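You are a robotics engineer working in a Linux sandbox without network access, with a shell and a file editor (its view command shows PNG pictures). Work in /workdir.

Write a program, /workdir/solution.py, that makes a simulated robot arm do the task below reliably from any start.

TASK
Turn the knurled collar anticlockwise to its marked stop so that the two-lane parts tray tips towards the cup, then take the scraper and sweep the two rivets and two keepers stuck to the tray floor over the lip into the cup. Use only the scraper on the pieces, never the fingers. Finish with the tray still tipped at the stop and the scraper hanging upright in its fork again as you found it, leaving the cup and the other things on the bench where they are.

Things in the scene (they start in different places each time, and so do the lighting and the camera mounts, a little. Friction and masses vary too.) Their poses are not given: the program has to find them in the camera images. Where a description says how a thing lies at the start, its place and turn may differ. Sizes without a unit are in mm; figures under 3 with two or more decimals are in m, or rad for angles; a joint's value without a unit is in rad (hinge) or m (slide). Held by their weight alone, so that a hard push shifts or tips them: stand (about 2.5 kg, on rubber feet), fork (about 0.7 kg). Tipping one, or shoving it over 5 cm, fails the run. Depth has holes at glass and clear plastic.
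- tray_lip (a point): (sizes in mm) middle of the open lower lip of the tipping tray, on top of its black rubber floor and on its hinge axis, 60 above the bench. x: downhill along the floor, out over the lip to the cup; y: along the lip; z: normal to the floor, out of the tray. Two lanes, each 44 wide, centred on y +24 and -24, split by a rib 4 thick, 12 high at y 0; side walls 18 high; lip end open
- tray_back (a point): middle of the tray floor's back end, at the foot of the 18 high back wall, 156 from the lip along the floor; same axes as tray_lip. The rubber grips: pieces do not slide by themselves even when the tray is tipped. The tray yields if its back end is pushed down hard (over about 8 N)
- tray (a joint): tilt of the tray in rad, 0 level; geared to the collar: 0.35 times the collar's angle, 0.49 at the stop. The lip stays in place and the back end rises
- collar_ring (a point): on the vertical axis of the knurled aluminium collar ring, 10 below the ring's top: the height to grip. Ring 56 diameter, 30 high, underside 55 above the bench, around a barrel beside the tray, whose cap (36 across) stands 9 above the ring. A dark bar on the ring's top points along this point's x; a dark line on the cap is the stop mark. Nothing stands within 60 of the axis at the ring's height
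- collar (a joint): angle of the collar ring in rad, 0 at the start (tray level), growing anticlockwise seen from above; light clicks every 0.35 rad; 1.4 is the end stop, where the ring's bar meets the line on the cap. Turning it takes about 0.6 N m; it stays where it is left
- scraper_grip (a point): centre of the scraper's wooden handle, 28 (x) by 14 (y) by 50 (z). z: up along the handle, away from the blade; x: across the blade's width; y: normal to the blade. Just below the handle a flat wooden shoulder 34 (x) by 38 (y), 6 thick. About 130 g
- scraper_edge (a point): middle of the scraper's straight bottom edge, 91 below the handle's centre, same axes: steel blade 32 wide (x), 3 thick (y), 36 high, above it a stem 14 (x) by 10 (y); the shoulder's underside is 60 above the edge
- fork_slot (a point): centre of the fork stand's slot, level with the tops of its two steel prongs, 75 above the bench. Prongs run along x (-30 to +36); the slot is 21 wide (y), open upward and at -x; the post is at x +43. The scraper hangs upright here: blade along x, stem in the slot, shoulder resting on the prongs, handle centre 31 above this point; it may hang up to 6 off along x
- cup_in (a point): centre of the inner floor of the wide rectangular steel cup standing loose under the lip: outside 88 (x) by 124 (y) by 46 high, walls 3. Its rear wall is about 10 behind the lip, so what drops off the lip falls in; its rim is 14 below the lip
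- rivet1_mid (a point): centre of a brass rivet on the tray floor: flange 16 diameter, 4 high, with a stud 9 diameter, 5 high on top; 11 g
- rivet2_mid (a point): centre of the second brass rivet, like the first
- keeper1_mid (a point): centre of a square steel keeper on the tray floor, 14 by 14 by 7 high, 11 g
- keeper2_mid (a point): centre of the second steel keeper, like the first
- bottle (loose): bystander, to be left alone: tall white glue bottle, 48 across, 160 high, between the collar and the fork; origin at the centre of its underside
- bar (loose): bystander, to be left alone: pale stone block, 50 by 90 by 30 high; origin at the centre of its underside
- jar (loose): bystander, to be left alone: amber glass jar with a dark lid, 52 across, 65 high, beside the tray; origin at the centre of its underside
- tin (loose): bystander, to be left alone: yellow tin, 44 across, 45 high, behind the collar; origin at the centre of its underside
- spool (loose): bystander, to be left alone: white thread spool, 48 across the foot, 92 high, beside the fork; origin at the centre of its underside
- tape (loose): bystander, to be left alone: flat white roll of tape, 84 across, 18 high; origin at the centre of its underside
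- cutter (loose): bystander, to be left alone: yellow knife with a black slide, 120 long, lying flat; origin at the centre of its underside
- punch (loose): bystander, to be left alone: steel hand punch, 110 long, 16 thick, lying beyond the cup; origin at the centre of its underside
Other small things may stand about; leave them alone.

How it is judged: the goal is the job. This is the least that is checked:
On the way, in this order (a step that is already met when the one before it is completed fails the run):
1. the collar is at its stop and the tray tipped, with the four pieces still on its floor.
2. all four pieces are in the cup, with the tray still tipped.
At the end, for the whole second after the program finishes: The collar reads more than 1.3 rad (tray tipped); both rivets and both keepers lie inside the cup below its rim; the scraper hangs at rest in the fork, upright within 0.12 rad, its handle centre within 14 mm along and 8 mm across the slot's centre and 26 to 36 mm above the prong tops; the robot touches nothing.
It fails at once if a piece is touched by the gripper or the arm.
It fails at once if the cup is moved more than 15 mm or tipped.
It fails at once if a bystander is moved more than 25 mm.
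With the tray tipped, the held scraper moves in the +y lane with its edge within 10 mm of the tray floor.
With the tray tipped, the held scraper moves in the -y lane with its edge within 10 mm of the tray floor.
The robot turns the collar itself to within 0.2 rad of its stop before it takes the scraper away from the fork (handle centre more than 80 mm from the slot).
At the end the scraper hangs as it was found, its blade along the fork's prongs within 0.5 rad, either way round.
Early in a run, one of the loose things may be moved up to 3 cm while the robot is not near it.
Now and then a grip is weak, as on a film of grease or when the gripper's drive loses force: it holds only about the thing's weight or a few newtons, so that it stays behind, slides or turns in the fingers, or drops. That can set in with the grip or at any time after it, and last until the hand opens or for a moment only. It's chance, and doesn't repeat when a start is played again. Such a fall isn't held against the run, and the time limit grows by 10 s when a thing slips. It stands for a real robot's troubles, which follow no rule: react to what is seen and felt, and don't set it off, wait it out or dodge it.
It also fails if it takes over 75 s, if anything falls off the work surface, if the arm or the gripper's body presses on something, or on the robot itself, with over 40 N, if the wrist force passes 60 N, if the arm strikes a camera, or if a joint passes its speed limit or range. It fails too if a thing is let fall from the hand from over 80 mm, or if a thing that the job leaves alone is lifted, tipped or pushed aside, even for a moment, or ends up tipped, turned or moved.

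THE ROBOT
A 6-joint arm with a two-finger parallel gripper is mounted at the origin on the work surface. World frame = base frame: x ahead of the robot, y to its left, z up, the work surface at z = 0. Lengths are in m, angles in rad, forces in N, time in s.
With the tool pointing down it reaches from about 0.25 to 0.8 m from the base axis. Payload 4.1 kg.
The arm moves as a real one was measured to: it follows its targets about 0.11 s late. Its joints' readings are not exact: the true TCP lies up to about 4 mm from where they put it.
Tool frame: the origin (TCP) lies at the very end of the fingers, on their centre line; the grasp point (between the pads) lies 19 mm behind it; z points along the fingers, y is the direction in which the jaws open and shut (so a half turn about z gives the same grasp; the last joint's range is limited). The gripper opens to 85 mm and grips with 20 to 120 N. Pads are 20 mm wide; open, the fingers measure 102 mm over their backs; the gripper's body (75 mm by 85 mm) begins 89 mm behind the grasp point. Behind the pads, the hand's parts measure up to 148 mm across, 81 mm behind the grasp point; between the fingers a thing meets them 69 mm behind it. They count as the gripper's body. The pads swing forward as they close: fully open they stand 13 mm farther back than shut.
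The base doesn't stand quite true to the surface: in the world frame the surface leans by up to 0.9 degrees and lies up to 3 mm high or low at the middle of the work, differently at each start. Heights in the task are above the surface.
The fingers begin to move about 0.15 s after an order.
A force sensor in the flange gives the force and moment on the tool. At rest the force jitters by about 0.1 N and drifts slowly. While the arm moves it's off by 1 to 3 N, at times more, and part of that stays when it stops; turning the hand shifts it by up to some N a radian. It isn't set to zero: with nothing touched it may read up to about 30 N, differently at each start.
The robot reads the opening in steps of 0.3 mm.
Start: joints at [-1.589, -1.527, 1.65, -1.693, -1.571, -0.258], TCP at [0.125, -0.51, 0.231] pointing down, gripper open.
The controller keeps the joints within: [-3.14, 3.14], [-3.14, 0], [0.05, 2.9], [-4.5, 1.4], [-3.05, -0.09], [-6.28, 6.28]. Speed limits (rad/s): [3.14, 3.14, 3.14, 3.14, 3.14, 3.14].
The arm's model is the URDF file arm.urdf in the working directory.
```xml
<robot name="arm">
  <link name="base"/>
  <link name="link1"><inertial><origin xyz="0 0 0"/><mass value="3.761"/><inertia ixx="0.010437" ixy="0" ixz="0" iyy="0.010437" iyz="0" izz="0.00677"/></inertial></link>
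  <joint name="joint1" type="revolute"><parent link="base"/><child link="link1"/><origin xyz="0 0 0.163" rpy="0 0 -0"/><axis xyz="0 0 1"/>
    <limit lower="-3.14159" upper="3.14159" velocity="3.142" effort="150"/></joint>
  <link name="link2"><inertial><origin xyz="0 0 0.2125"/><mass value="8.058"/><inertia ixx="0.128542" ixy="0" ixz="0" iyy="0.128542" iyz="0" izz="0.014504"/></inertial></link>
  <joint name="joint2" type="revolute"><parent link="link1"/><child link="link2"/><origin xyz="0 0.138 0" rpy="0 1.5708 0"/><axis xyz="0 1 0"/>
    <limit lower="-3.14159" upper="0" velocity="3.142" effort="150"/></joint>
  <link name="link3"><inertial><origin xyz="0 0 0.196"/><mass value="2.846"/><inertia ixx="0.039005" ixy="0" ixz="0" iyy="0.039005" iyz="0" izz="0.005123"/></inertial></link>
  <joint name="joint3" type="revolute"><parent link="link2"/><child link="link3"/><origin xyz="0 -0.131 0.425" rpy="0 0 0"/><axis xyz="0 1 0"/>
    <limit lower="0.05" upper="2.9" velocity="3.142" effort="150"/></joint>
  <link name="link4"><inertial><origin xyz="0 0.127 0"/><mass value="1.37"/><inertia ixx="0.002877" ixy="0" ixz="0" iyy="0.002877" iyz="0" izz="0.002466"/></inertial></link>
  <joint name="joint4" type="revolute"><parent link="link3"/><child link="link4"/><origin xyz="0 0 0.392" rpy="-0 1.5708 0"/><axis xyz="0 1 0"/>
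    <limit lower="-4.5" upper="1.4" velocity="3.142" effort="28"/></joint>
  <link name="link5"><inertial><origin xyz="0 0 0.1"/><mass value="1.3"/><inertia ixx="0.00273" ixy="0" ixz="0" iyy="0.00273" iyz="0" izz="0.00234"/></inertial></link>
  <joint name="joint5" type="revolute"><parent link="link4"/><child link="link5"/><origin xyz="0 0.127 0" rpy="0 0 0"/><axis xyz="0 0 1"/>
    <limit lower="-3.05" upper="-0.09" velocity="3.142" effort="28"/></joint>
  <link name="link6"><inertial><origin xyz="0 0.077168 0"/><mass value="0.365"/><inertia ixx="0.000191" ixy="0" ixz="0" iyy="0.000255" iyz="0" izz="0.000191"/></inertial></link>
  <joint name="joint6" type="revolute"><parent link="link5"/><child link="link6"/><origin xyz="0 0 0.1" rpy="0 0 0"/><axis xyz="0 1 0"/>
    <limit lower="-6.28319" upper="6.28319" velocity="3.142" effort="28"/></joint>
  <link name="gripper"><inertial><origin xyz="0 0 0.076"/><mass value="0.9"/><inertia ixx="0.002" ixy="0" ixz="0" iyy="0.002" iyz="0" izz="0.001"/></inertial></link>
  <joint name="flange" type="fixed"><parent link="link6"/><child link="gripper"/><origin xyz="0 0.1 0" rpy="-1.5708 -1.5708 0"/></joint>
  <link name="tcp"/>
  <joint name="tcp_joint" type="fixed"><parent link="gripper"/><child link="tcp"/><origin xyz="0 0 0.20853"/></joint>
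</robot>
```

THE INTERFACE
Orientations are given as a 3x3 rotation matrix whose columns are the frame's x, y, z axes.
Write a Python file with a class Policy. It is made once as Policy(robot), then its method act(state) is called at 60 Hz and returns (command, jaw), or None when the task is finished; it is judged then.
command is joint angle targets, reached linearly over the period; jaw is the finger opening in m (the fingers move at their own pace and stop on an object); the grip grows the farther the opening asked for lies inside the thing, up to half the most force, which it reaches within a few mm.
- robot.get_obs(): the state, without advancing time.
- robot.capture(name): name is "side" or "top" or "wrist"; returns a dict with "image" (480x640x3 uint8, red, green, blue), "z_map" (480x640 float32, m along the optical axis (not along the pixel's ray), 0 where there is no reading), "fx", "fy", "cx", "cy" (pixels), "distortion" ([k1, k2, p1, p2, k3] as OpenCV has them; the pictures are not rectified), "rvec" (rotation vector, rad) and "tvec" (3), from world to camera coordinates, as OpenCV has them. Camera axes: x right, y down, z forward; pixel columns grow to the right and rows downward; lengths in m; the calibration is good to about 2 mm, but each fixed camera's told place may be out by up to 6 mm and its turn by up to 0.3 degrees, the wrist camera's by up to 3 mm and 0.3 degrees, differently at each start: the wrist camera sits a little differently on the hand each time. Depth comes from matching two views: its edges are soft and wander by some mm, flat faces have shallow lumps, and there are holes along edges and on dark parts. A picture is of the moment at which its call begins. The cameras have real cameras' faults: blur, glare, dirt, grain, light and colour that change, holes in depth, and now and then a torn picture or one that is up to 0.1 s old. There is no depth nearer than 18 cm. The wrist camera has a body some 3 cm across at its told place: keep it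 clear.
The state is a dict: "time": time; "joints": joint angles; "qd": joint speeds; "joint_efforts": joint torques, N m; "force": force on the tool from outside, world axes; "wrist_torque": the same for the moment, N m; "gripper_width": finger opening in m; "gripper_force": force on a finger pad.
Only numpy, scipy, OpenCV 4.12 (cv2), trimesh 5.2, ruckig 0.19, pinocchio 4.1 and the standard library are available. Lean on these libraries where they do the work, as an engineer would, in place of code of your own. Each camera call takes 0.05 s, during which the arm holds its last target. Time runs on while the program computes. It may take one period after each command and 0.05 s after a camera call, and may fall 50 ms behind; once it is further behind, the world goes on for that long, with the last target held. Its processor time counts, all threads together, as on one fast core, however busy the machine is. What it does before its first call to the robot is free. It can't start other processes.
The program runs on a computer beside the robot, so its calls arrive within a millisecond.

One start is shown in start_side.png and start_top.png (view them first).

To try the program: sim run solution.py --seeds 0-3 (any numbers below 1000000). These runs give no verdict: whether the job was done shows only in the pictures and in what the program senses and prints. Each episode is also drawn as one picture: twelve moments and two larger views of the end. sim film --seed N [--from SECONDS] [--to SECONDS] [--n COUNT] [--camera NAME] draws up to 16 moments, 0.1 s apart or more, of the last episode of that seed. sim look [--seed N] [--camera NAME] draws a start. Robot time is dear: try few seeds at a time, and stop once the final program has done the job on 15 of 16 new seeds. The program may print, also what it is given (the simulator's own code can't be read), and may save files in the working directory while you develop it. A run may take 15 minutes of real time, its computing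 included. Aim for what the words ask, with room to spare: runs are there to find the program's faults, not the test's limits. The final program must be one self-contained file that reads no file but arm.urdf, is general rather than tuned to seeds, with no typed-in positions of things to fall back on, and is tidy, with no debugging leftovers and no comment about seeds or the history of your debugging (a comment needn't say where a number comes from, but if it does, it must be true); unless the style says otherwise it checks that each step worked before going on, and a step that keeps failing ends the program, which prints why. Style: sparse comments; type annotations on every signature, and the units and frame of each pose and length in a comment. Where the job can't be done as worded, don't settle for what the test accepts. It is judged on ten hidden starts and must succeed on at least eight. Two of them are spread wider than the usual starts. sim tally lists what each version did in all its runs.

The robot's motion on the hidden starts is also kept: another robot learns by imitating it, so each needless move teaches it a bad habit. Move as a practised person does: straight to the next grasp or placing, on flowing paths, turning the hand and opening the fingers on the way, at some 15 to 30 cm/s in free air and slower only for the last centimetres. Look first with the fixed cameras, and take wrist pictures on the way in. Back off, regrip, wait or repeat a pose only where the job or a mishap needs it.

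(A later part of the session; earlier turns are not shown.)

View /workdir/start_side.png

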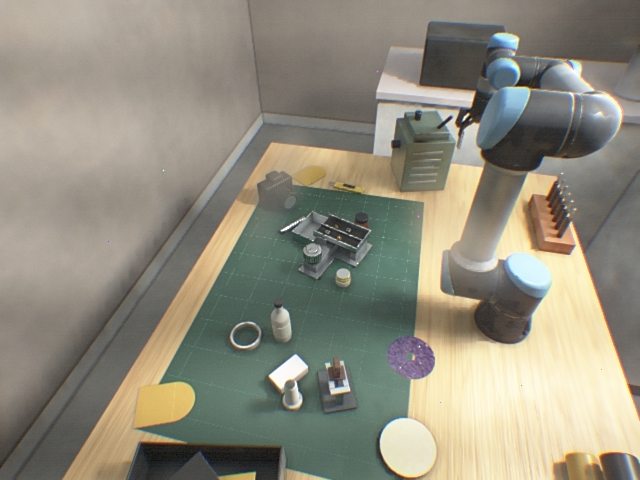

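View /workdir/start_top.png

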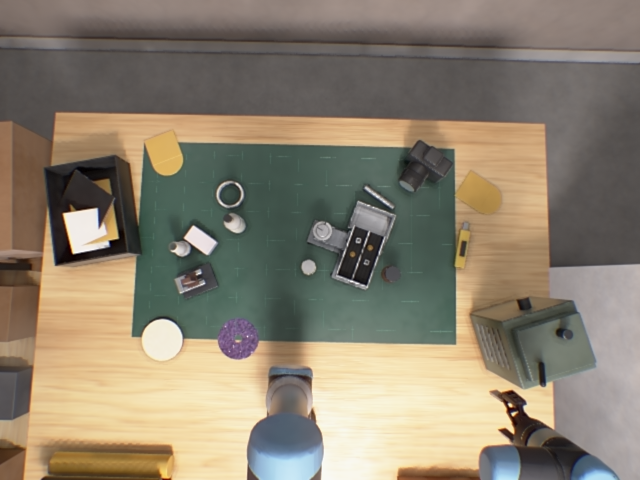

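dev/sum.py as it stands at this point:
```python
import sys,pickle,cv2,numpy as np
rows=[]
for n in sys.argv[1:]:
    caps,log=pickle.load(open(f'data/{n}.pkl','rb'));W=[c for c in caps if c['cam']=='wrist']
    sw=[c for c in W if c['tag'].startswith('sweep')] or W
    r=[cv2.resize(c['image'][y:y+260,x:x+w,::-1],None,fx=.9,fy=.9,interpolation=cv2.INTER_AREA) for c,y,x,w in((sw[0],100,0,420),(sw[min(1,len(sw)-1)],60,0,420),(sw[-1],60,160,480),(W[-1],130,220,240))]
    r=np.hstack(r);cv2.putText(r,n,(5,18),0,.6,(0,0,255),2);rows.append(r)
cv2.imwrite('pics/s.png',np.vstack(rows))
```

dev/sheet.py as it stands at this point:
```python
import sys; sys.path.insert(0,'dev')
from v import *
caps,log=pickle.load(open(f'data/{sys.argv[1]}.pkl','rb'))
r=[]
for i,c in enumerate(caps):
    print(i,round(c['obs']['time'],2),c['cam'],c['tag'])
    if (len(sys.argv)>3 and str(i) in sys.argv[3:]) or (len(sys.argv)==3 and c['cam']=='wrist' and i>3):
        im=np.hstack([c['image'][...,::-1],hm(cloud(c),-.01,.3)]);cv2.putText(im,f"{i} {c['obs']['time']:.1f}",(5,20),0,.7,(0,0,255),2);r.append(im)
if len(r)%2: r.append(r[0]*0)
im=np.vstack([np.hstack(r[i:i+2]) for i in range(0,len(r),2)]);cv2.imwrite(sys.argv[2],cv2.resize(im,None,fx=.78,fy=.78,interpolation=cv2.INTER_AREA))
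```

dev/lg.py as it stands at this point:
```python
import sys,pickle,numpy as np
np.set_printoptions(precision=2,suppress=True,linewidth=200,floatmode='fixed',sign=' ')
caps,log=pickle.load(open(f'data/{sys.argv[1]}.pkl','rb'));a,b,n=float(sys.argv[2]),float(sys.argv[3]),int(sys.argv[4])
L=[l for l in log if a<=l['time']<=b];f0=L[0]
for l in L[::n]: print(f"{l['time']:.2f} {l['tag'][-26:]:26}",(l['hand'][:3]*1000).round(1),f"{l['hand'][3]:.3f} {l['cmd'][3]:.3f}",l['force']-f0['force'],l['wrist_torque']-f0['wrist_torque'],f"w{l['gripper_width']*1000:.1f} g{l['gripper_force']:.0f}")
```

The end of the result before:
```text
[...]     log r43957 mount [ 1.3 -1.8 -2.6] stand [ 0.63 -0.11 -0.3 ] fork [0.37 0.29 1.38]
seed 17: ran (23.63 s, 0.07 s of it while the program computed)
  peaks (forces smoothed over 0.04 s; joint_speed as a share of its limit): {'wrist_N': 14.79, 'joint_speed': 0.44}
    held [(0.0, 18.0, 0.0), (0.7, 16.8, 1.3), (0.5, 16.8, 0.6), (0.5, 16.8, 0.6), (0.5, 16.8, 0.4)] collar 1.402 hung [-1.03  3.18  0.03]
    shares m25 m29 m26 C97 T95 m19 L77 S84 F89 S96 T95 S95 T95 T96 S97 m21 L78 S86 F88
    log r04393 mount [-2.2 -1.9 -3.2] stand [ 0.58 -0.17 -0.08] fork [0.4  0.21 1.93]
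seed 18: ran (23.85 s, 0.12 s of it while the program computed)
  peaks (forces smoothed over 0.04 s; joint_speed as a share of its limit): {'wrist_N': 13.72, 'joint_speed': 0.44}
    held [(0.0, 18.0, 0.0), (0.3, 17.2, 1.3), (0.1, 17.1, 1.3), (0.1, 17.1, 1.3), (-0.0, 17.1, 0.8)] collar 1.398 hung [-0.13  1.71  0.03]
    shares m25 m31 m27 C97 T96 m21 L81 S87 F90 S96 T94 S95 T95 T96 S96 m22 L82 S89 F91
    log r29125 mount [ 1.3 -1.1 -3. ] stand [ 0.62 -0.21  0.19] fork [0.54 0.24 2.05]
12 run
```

```bash
cd /workdir; python dev/sum.py r65092 r18674 r33644 r81241 r30980 r07849 r11405 r08645 r91465 r04393 r29125;  python dev/sheet.py r43957 pics/a.png 7 8 9 10 11 12 13 14 15 16; python dev/lg.py r43957 12.5 22 6 | cut -c1-170
```

View /workdir/pics/s.png

View /workdir/pics/a.png

```text
0 0.0 wrist survey
1 0.05 wrist survey
2 0.1 wrist survey
3 0.15 top survey/look
4 3.42 wrist tip_tray/see/look
5 7.25 wrist tip_tray/see/look
6 9.1 wrist take_scraper/see/look
7 12.65 wrist sweep/see/look
8 13.52 wrist sweep/see/look
9 17.17 wrist sweep/see/look
10 19.68 wrist sweep/see/look
11 20.5 wrist sweep/see/look
12 21.4 wrist sweep/see/look
13 24.0 wrist sweep/see/look
14 24.8 wrist sweep/see/look
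15 27.28 wrist sweep/see/look
16 28.08 wrist sweep/see/look
17 30.55 wrist sweep/see/look
18 33.13 wrist hang_scraper/see/look
19 35.0 wrist hang_scraper/<genexpr>/look
20 36.83 wrist tip_tray/see/look
21 39.92 wrist tip_tray/see/look
22 39.97 side 
23 40.02 top 
12.50 sweep/approach/move        [533.40 -72.40 263.60] -1.862 -1.867 [ 0.00  0.00  0.00] [ 0.00  0.00  0.00] w11.9 g60
12.60 sweep/approach/move        [539.00 -90.20 258.60] -1.866 -1.869 [-0.68  0.13 -0.54] [-0.06 -0.04  0.02] w11.9 g60
12.75 sweep/feel                 [ 537.00 -100.90  244.40] -1.870 -1.870 [ 0.28  0.79 -1.34] [ 0.04  0.03 -0.01] w11.9 g60
12.85 sweep/feel                 [ 533.50 -101.90  236.10] -1.870 -1.866 [ 0.25  0.95 -0.74] [ 0.04 -0.02 -0.02] w11.9 g60
12.95 sweep/feel                 [ 526.50 -100.20  225.60] -1.867 -1.865 [-0.45  1.31 -2.03] [ 0.10  0.08 -0.04] w11.9 g60
13.05 sweep/feel                 [521.00 -98.30 217.60] -1.865 -1.865 [-0.53  1.24 -1.36] [ 0.13  0.08 -0.04] w11.9 g60
13.15 sweep/feel                 [517.80 -97.30 211.80] -1.865 -1.865 [ 0.10  0.75 -0.85] [ 0.11  0.07 -0.03] w11.9 g60
13.25 sweep/feel                 [516.50 -97.00 206.50] -1.865 -1.865 [ 0.84  1.63  7.95] [ 0.19  0.39 -0.03] w11.9 g61
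13.35 sweep/approach/move        [518.20 -97.50 204.30] -1.865 -1.865 [ 0.90  1.22  0.11] [ 0.04 -0.34 -0.04] w11.9 g60
13.45 sweep/approach/move        [518.70 -97.50 208.60] -1.865 -1.865 [-0.97  2.02 -1.74] [ 0.13  0.11 -0.02] w11.9 g60
13.60 sweep/feel                 [525.80 -99.60 222.70] -1.865 -1.865 [ 0.68  1.20 -0.06] [ 0.05 -0.00 -0.00] w11.9 g60
13.70 sweep/feel                 [ 529.20 -100.60  229.70] -1.865 -1.864 [-0.22  1.79 -0.94] [ 0.13  0.01 -0.02] w11.9 g60
13.80 sweep/feel                 [ 530.60 -100.90  233.60] -1.864 -1.863 [ 0.74  1.67 -0.38] [ 0.07 -0.04 -0.04] w11.9 g60
13.90 sweep/feel                 [526.80 -99.90 229.80] -1.863 -1.861 [ 0.62  0.85  0.50] [ 0.06  0.06 -0.06] w11.9 g60
14.00 sweep/feel                 [520.60 -98.40 221.40] -1.862 -1.861 [-1.13  0.99 -2.00] [-0.05  0.20 -0.04] w11.9 g60
14.10 sweep/feel                 [516.40 -97.20 214.40] -1.862 -1.861 [-0.31  1.36 -1.43] [-0.03  0.16 -0.06] w11.9 g60
14.20 sweep/feel                 [513.70 -96.30 208.70] -1.861 -1.861 [ 0.10  1.98 -1.05] [-0.01  0.18 -0.06] w11.9 g60
14.30 sweep/feel                 [514.10 -96.40 203.80] -1.861 -1.861 [ 0.05  0.80  6.31] [-0.03  0.34 -0.03] w11.9 g61
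14.40 sweep/feel                 [520.20 -98.30 199.40] -1.861 -1.861 [ 0.76  1.36  5.46] [-0.12  0.08 -0.03] w11.9 g60
14.50 sweep/feel                 [ 528.30 -100.70  195.00] -1.861 -1.861 [-0.78  2.79 -1.54] [-0.02  0.17 -0.05] w11.9 g60
14.60 sweep/feel                 [ 536.80 -103.20  190.40] -1.861 -1.861 [-0.88  1.24 -1.66] [-0.02  0.15 -0.06] w11.9 g60
14.70 sweep/feel                 [ 545.30 -105.80  185.80] -1.861 -1.861 [-0.49  1.68 -1.31] [-0.02  0.15 -0.05] w11.9 g60
14.80 sweep/feel                 [ 553.80 -108.30  181.30] -1.861 -1.861 [-0.16  1.51 -2.08] [-0.03  0.15 -0.07] w11.9 g60
14.90 sweep/feel                 [ 562.40 -110.90  176.70] -1.861 -1.861 [-0.76  2.08 -1.10] [-0.03  0.14 -0.05] w11.9 g60
15.00 sweep/feel                 [ 570.90 -113.50  172.20] -1.861 -1.861 [-0.26  2.03 -1.72] [-0.03  0.14 -0.06] w11.9 g60
15.10 sweep/feel                 [ 579.40 -116.00  167.70] -1.861 -1.861 [-0.78  1.96 -1.14] [-0.04  0.16 -0.04] w11.9 g60
15.20 sweep/feel                 [ 588.00 -118.60  163.10] -1.861 -1.861 [-1.18  1.72 -0.62] [-0.06  0.17 -0.04] w11.9 g60
15.30 sweep/feel                 [ 596.50 -121.20  158.60] -1.861 -1.861 [-0.30  2.03 -0.64] [-0.12  0.25 -0.01] w11.9 g60
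15.40 sweep/feel                 [ 605.10 -123.80  154.20] -1.861 -1.861 [-1.81  0.64  1.63] [-0.14  0.50  0.04] w11.9 g60
15.50 sweep/feel                 [ 613.60 -126.50  149.80] -1.861 -1.861 [-1.22  0.30  4.12] [-0.15  0.71  0.06] w11.9 g60
15.60 sweep/feel                 [ 622.20 -129.10  145.50] -1.861 -1.861 [-1.36  0.76  5.53] [-0.18  0.93  0.10] w11.9 g60
15.70 sweep/feel                 [ 630.80 -131.70  141.20] -1.861 -1.861 [-1.38 -0.12  6.28] [-0.25  1.05  0.14] w11.9 g61
15.80 sweep/approach/move        [ 638.50 -134.10  137.40] -1.861 -1.861 [ 1.20  1.04 -0.88] [-0.32 -0.20 -0.05] w11.9 g60
15.90 sweep/approach/move        [ 641.70 -134.70  135.80] -1.861 -1.861 [-0.35  1.72 -1.72] [-0.04  0.11 -0.06] w11.9 g60
16.00 sweep/approach/move        [ 644.20 -135.40  139.60] -1.861 -1.861 [-0.69  1.31 -2.51] [-0.06  0.18 -0.04] w11.9 g60
16.10 sweep/approach/move        [ 649.30 -136.90  149.70] -1.861 -1.861 [ 0.31  1.81 -1.70] [-0.05  0.14 -0.04] w11.9 g60
16.20 sweep/approach/move        [ 654.60 -138.00  162.70] -1.861 -1.861 [ 0.22  1.32 -0.95] [-0.13 -0.01 -0.06] w11.9 g60
16.30 sweep/approach/move        [ 653.50 -135.50  174.60] -1.861 -1.861 [ 0.91  1.02 -1.71] [-0.15 -0.05 -0.07] w11.9 g60
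16.40 sweep/approach/move        [ 645.00 -128.70  182.60] -1.861 -1.861 [ 0.61  2.16 -0.65] [-0.07  0.09 -0.07] w11.9 g60
16.50 sweep/approach/move        [ 634.00 -120.70  188.50] -1.861 -1.861 [ 0.28  1.84 -1.42] [-0.04  0.12 -0.07] w11.9 g60
16.60 sweep/approach/move        [ 622.60 -112.60  194.00] -1.861 -1.861 [-0.26  1.56 -1.02] [-0.05  0.12 -0.05] w11.9 g60
16.70 sweep/approach/move        [ 611.20 -104.50  199.40] -1.861 -1.861 [ 0.22  0.97 -1.32] [-0.05  0.12 -0.06] w11.9 g60
16.80 sweep/approach/move        [599.80 -96.40 204.80] -1.861 -1.861 [ 0.25  0.98 -1.41] [-0.05  0.11 -0.06] w11.9 g60
16.90 sweep/approach/move        [588.30 -88.30 210.20] -1.861 -1.861 [-0.17  0.96 -1.80] [-0.04  0.11 -0.05] w11.9 g60
17.00 sweep/approach/move        [576.90 -80.20 215.60] -1.861 -1.861 [ 0.03  1.59 -1.68] [-0.06  0.11 -0.06] w11.9 g60
17.10 sweep/approach/move        [565.50 -72.10 220.90] -1.861 -1.861 [ 0.52  0.99 -1.12] [-0.06  0.11 -0.07] w11.9 g60
17.25 sweep/feel                 [549.90 -61.00 228.40] -1.861 -1.861 [-0.73  2.00 -0.59] [ 0.09  0.27 -0.07] w11.9 g60
17.35 sweep/feel                 [543.00 -56.50 230.50] -1.862 -1.863 [ 0.06  0.99 -0.23] [-0.08  0.15 -0.05] w11.9 g60
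17.45 sweep/feel                 [536.20 -52.90 227.50] -1.863 -1.865 [ 0.24  2.05 -0.18] [ 0.03  0.22 -0.04] w11.9 g60
17.55 sweep/feel                 [531.50 -51.00 218.70] -1.865 -1.866 [ 0.04  2.23 -1.03] [ 0.18  0.14 -0.05] w11.9 g60
17.65 sweep/feel                 [528.10 -50.00 210.90] -1.865 -1.866 [ 0.83  2.08 -0.92] [ 0.14  0.11 -0.04] w11.9 g60
17.75 sweep/feel                 [525.50 -49.40 205.10] -1.865 -1.866 [ 0.50  1.57 -0.89] [ 0.12  0.13 -0.04] w11.9 g60
17.85 sweep/feel                 [525.10 -49.40 199.60] -1.866 -1.866 [-0.99  1.84 -0.83] [ 0.16  0.26 -0.03] w11.9 g60
17.95 sweep/feel                 [530.70 -51.10 195.00] -1.866 -1.866 [-0.43  1.35 -0.64] [ 0.13  0.17 -0.02] w11.9 g60
18.05 sweep/feel                 [538.80 -53.60 190.70] -1.866 -1.866 [-1.21  1.84 -0.97] [ 0.14  0.14 -0.02] w11.9 g60
18.15 sweep/feel                 [547.40 -56.30 186.30] -1.866 -1.866 [-0.24  0.87 -0.59] [ 0.12  0.15 -0.01] w11.9 g60
18.25 sweep/feel                 [556.00 -58.90 181.90] -1.866 -1.866 [ 0.58  1.16 -1.31] [ 0.13  0.13 -0.03] w11.9 g60
18.35 sweep/feel                 [564.60 -61.50 177.60] -1.866 -1.866 [-0.16  1.45 -0.41] [ 0.12  0.13 -0.02] w11.9 g60
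18.45 sweep/feel                 [573.20 -64.20 173.30] -1.866 -1.866 [-0.59  1.53 -0.76] [ 0.13  0.13 -0.02] w11.9 g60
18.55 sweep/feel                 [581.80 -66.80 169.00] -1.866 -1.866 [-0.23  1.22 -0.70] [ 0.11  0.12 -0.01] w11.9 g60
18.65 sweep/feel                 [590.50 -69.50 164.60] -1.866 -1.866 [ 0.26  1.69 -0.43] [ 0.13  0.12 -0.02] w11.9 g60
18.75 sweep/feel                 [599.10 -72.10 160.30] -1.866 -1.866 [-1.15  1.09 -1.17] [ 0.12  0.13 -0.02] w11.9 g60
18.85 sweep/feel                 [607.70 -74.70 156.00] -1.866 -1.866 [-1.13  0.86 -0.66] [ 0.12  0.13 -0.02] w11.9 g60
18.95 sweep/feel                 [616.30 -77.40 151.60] -1.866 -1.866 [-0.85  1.20 -0.77] [ 0.14  0.14 -0.03] w11.9 g60
19.05 sweep/feel                 [624.90 -80.00 147.30] -1.866 -1.866 [-0.93  1.95 -1.46] [ 0.12  0.14 -0.02] w11.9 g60
19.15 sweep/feel                 [633.60 -82.60 143.00] -1.866 -1.866 [-0.98  1.86 -0.80] [ 0.14  0.16 -0.03] w11.9 g60
19.25 sweep/feel                 [642.20 -85.30 138.70] -1.866 -1.866 [-0.05  1.16 -0.19] [ 0.14  0.20 -0.01] w11.9 g60
19.35 sweep/feel                 [650.10 -87.70 134.80] -1.866 -1.866 [ 0.32  1.17 -0.42] [ 0.07  0.02 -0.01] w11.9 g59
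19.45 sweep/approach/move        [653.60 -88.80 132.80] -1.866 -1.866 [-0.04  1.53 -1.41] [ 0.11  0.07 -0.01] w11.9 g60
19.55 sweep/approach/move        [655.70 -89.40 135.60] -1.866 -1.866 [-0.11  1.34 -2.16] [ 0.11  0.14 -0.03] w11.9 g60
19.65 sweep/approach/move        [660.10 -90.60 144.90] -1.866 -1.866 [-1.28  1.46 -1.94] [ 0.11  0.12 -0.02] w11.9 g60
19.80 sweep/approach/move        [667.70 -92.90 161.20] -1.866 -1.866 [ 0.38  2.40 -2.26] [ 0.13  0.08 -0.03] w11.9 g60
19.90 sweep/approach/move        [669.10 -94.10 170.80] -1.866 -1.866 [ 1.02  1.26 -1.59] [ 0.10 -0.08 -0.03] w11.9 g60
20.00 sweep/approach/move        [662.40 -95.20 179.80] -1.866 -1.866 [ 2.06  1.76 -1.43] [ 0.10 -0.13 -0.06] w11.9 g60
20.10 sweep/approach/move        [645.50 -96.00 187.20] -1.866 -1.867 [ 1.09  1.40 -1.20] [ 0.12 -0.08 -0.04] w11.9 g60
20.20 sweep/approach/move        [621.70 -96.80 196.10] -1.866 -1.867 [ 1.72  1.97 -2.28] [ 0.11  0.05 -0.04] w11.9 g60
20.30 sweep/approach/move        [595.80 -97.60 205.60] -1.867 -1.867 [ 1.15  1.23 -0.62] [ 0.11  0.08 -0.04] w11.9 g60
20.40 sweep/approach/move        [569.90 -98.50 214.90] -1.867 -1.868 [-0.57  1.59 -1.01] [ 0.13  0.20 -0.04] w11.9 g60
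20.50 sweep/feel                 [548.00 -99.10 222.70] -1.868 -1.868 [ 0.26  1.96 -0.14] [ 0.11  0.24 -0.04] w11.9 g60
20.65 sweep/feel                 [530.50 -99.60 228.60] -1.868 -1.867 [ 0.37  1.27 -0.96] [ 0.10  0.07 -0.03] w11.9 g60
20.75 sweep/feel                 [522.10 -99.20 227.40] -1.867 -1.864 [-0.90  1.61  0.29] [ 0.10  0.25 -0.03] w11.9 g60
20.85 sweep/feel                 [517.40 -97.80 219.10] -1.865 -1.864 [ 0.37  0.99 -1.39] [ 0.13  0.13 -0.02] w11.9 g60
20.95 sweep/feel                 [514.00 -96.60 211.20] -1.864 -1.864 [ 0.31  0.98 -1.71] [ 0.13  0.11 -0.03] w11.9 g60
21.05 sweep/feel                 [511.40 -95.80 205.30] -1.864 -1.864 [-0.16  1.12 -0.67] [ 0.13  0.13 -0.02] w11.9 g60
21.15 sweep/approach/move        [511.40 -95.80 200.30] -1.864 -1.864 [-0.21  1.57  5.83] [ 0.20  0.33 -0.02] w11.9 g61
21.25 sweep/approach/move        [512.60 -96.20 199.10] -1.864 -1.864 [-0.57  1.51 -1.48] [ 0.14  0.17 -0.03] w11.9 g60
21.35 sweep/approach/move        [513.50 -96.30 204.30] -1.864 -1.864 [-0.85  0.88 -2.13] [ 0.14  0.17 -0.03] w11.9 g60
21.50 sweep/feel                 [520.10 -98.30 218.70] -1.864 -1.864 [-0.98  0.92 -1.40] [ 0.08  0.08 -0.02] w11.9 g60
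21.60 sweep/feel                 [523.00 -99.00 225.70] -1.864 -1.863 [ 0.24  2.05 -1.19] [ 0.12  0.05 -0.03] w11.9 g60
21.70 sweep/feel                 [523.40 -98.90 228.50] -1.863 -1.863 [ 0.66  2.24  0.10] [ 0.09  0.03 -0.04] w11.9 g60
21.80 sweep/feel                 [519.10 -97.50 223.50] -1.862 -1.862 [ 0.20  1.42  0.34] [ 0.05  0.14 -0.03] w11.9 g60
21.90 sweep/feel                 [513.10 -95.80 214.70] -1.862 -1.862 [-1.08  1.97 -1.12] [ 0.02  0.25 -0.03] w11.9 g60
22.00 sweep/feel                 [509.50 -94.70 207.80] -1.862 -1.862 [-0.82  1.39 -1.06] [ 0.02  0.21 -0.05] w11.9 g60
```

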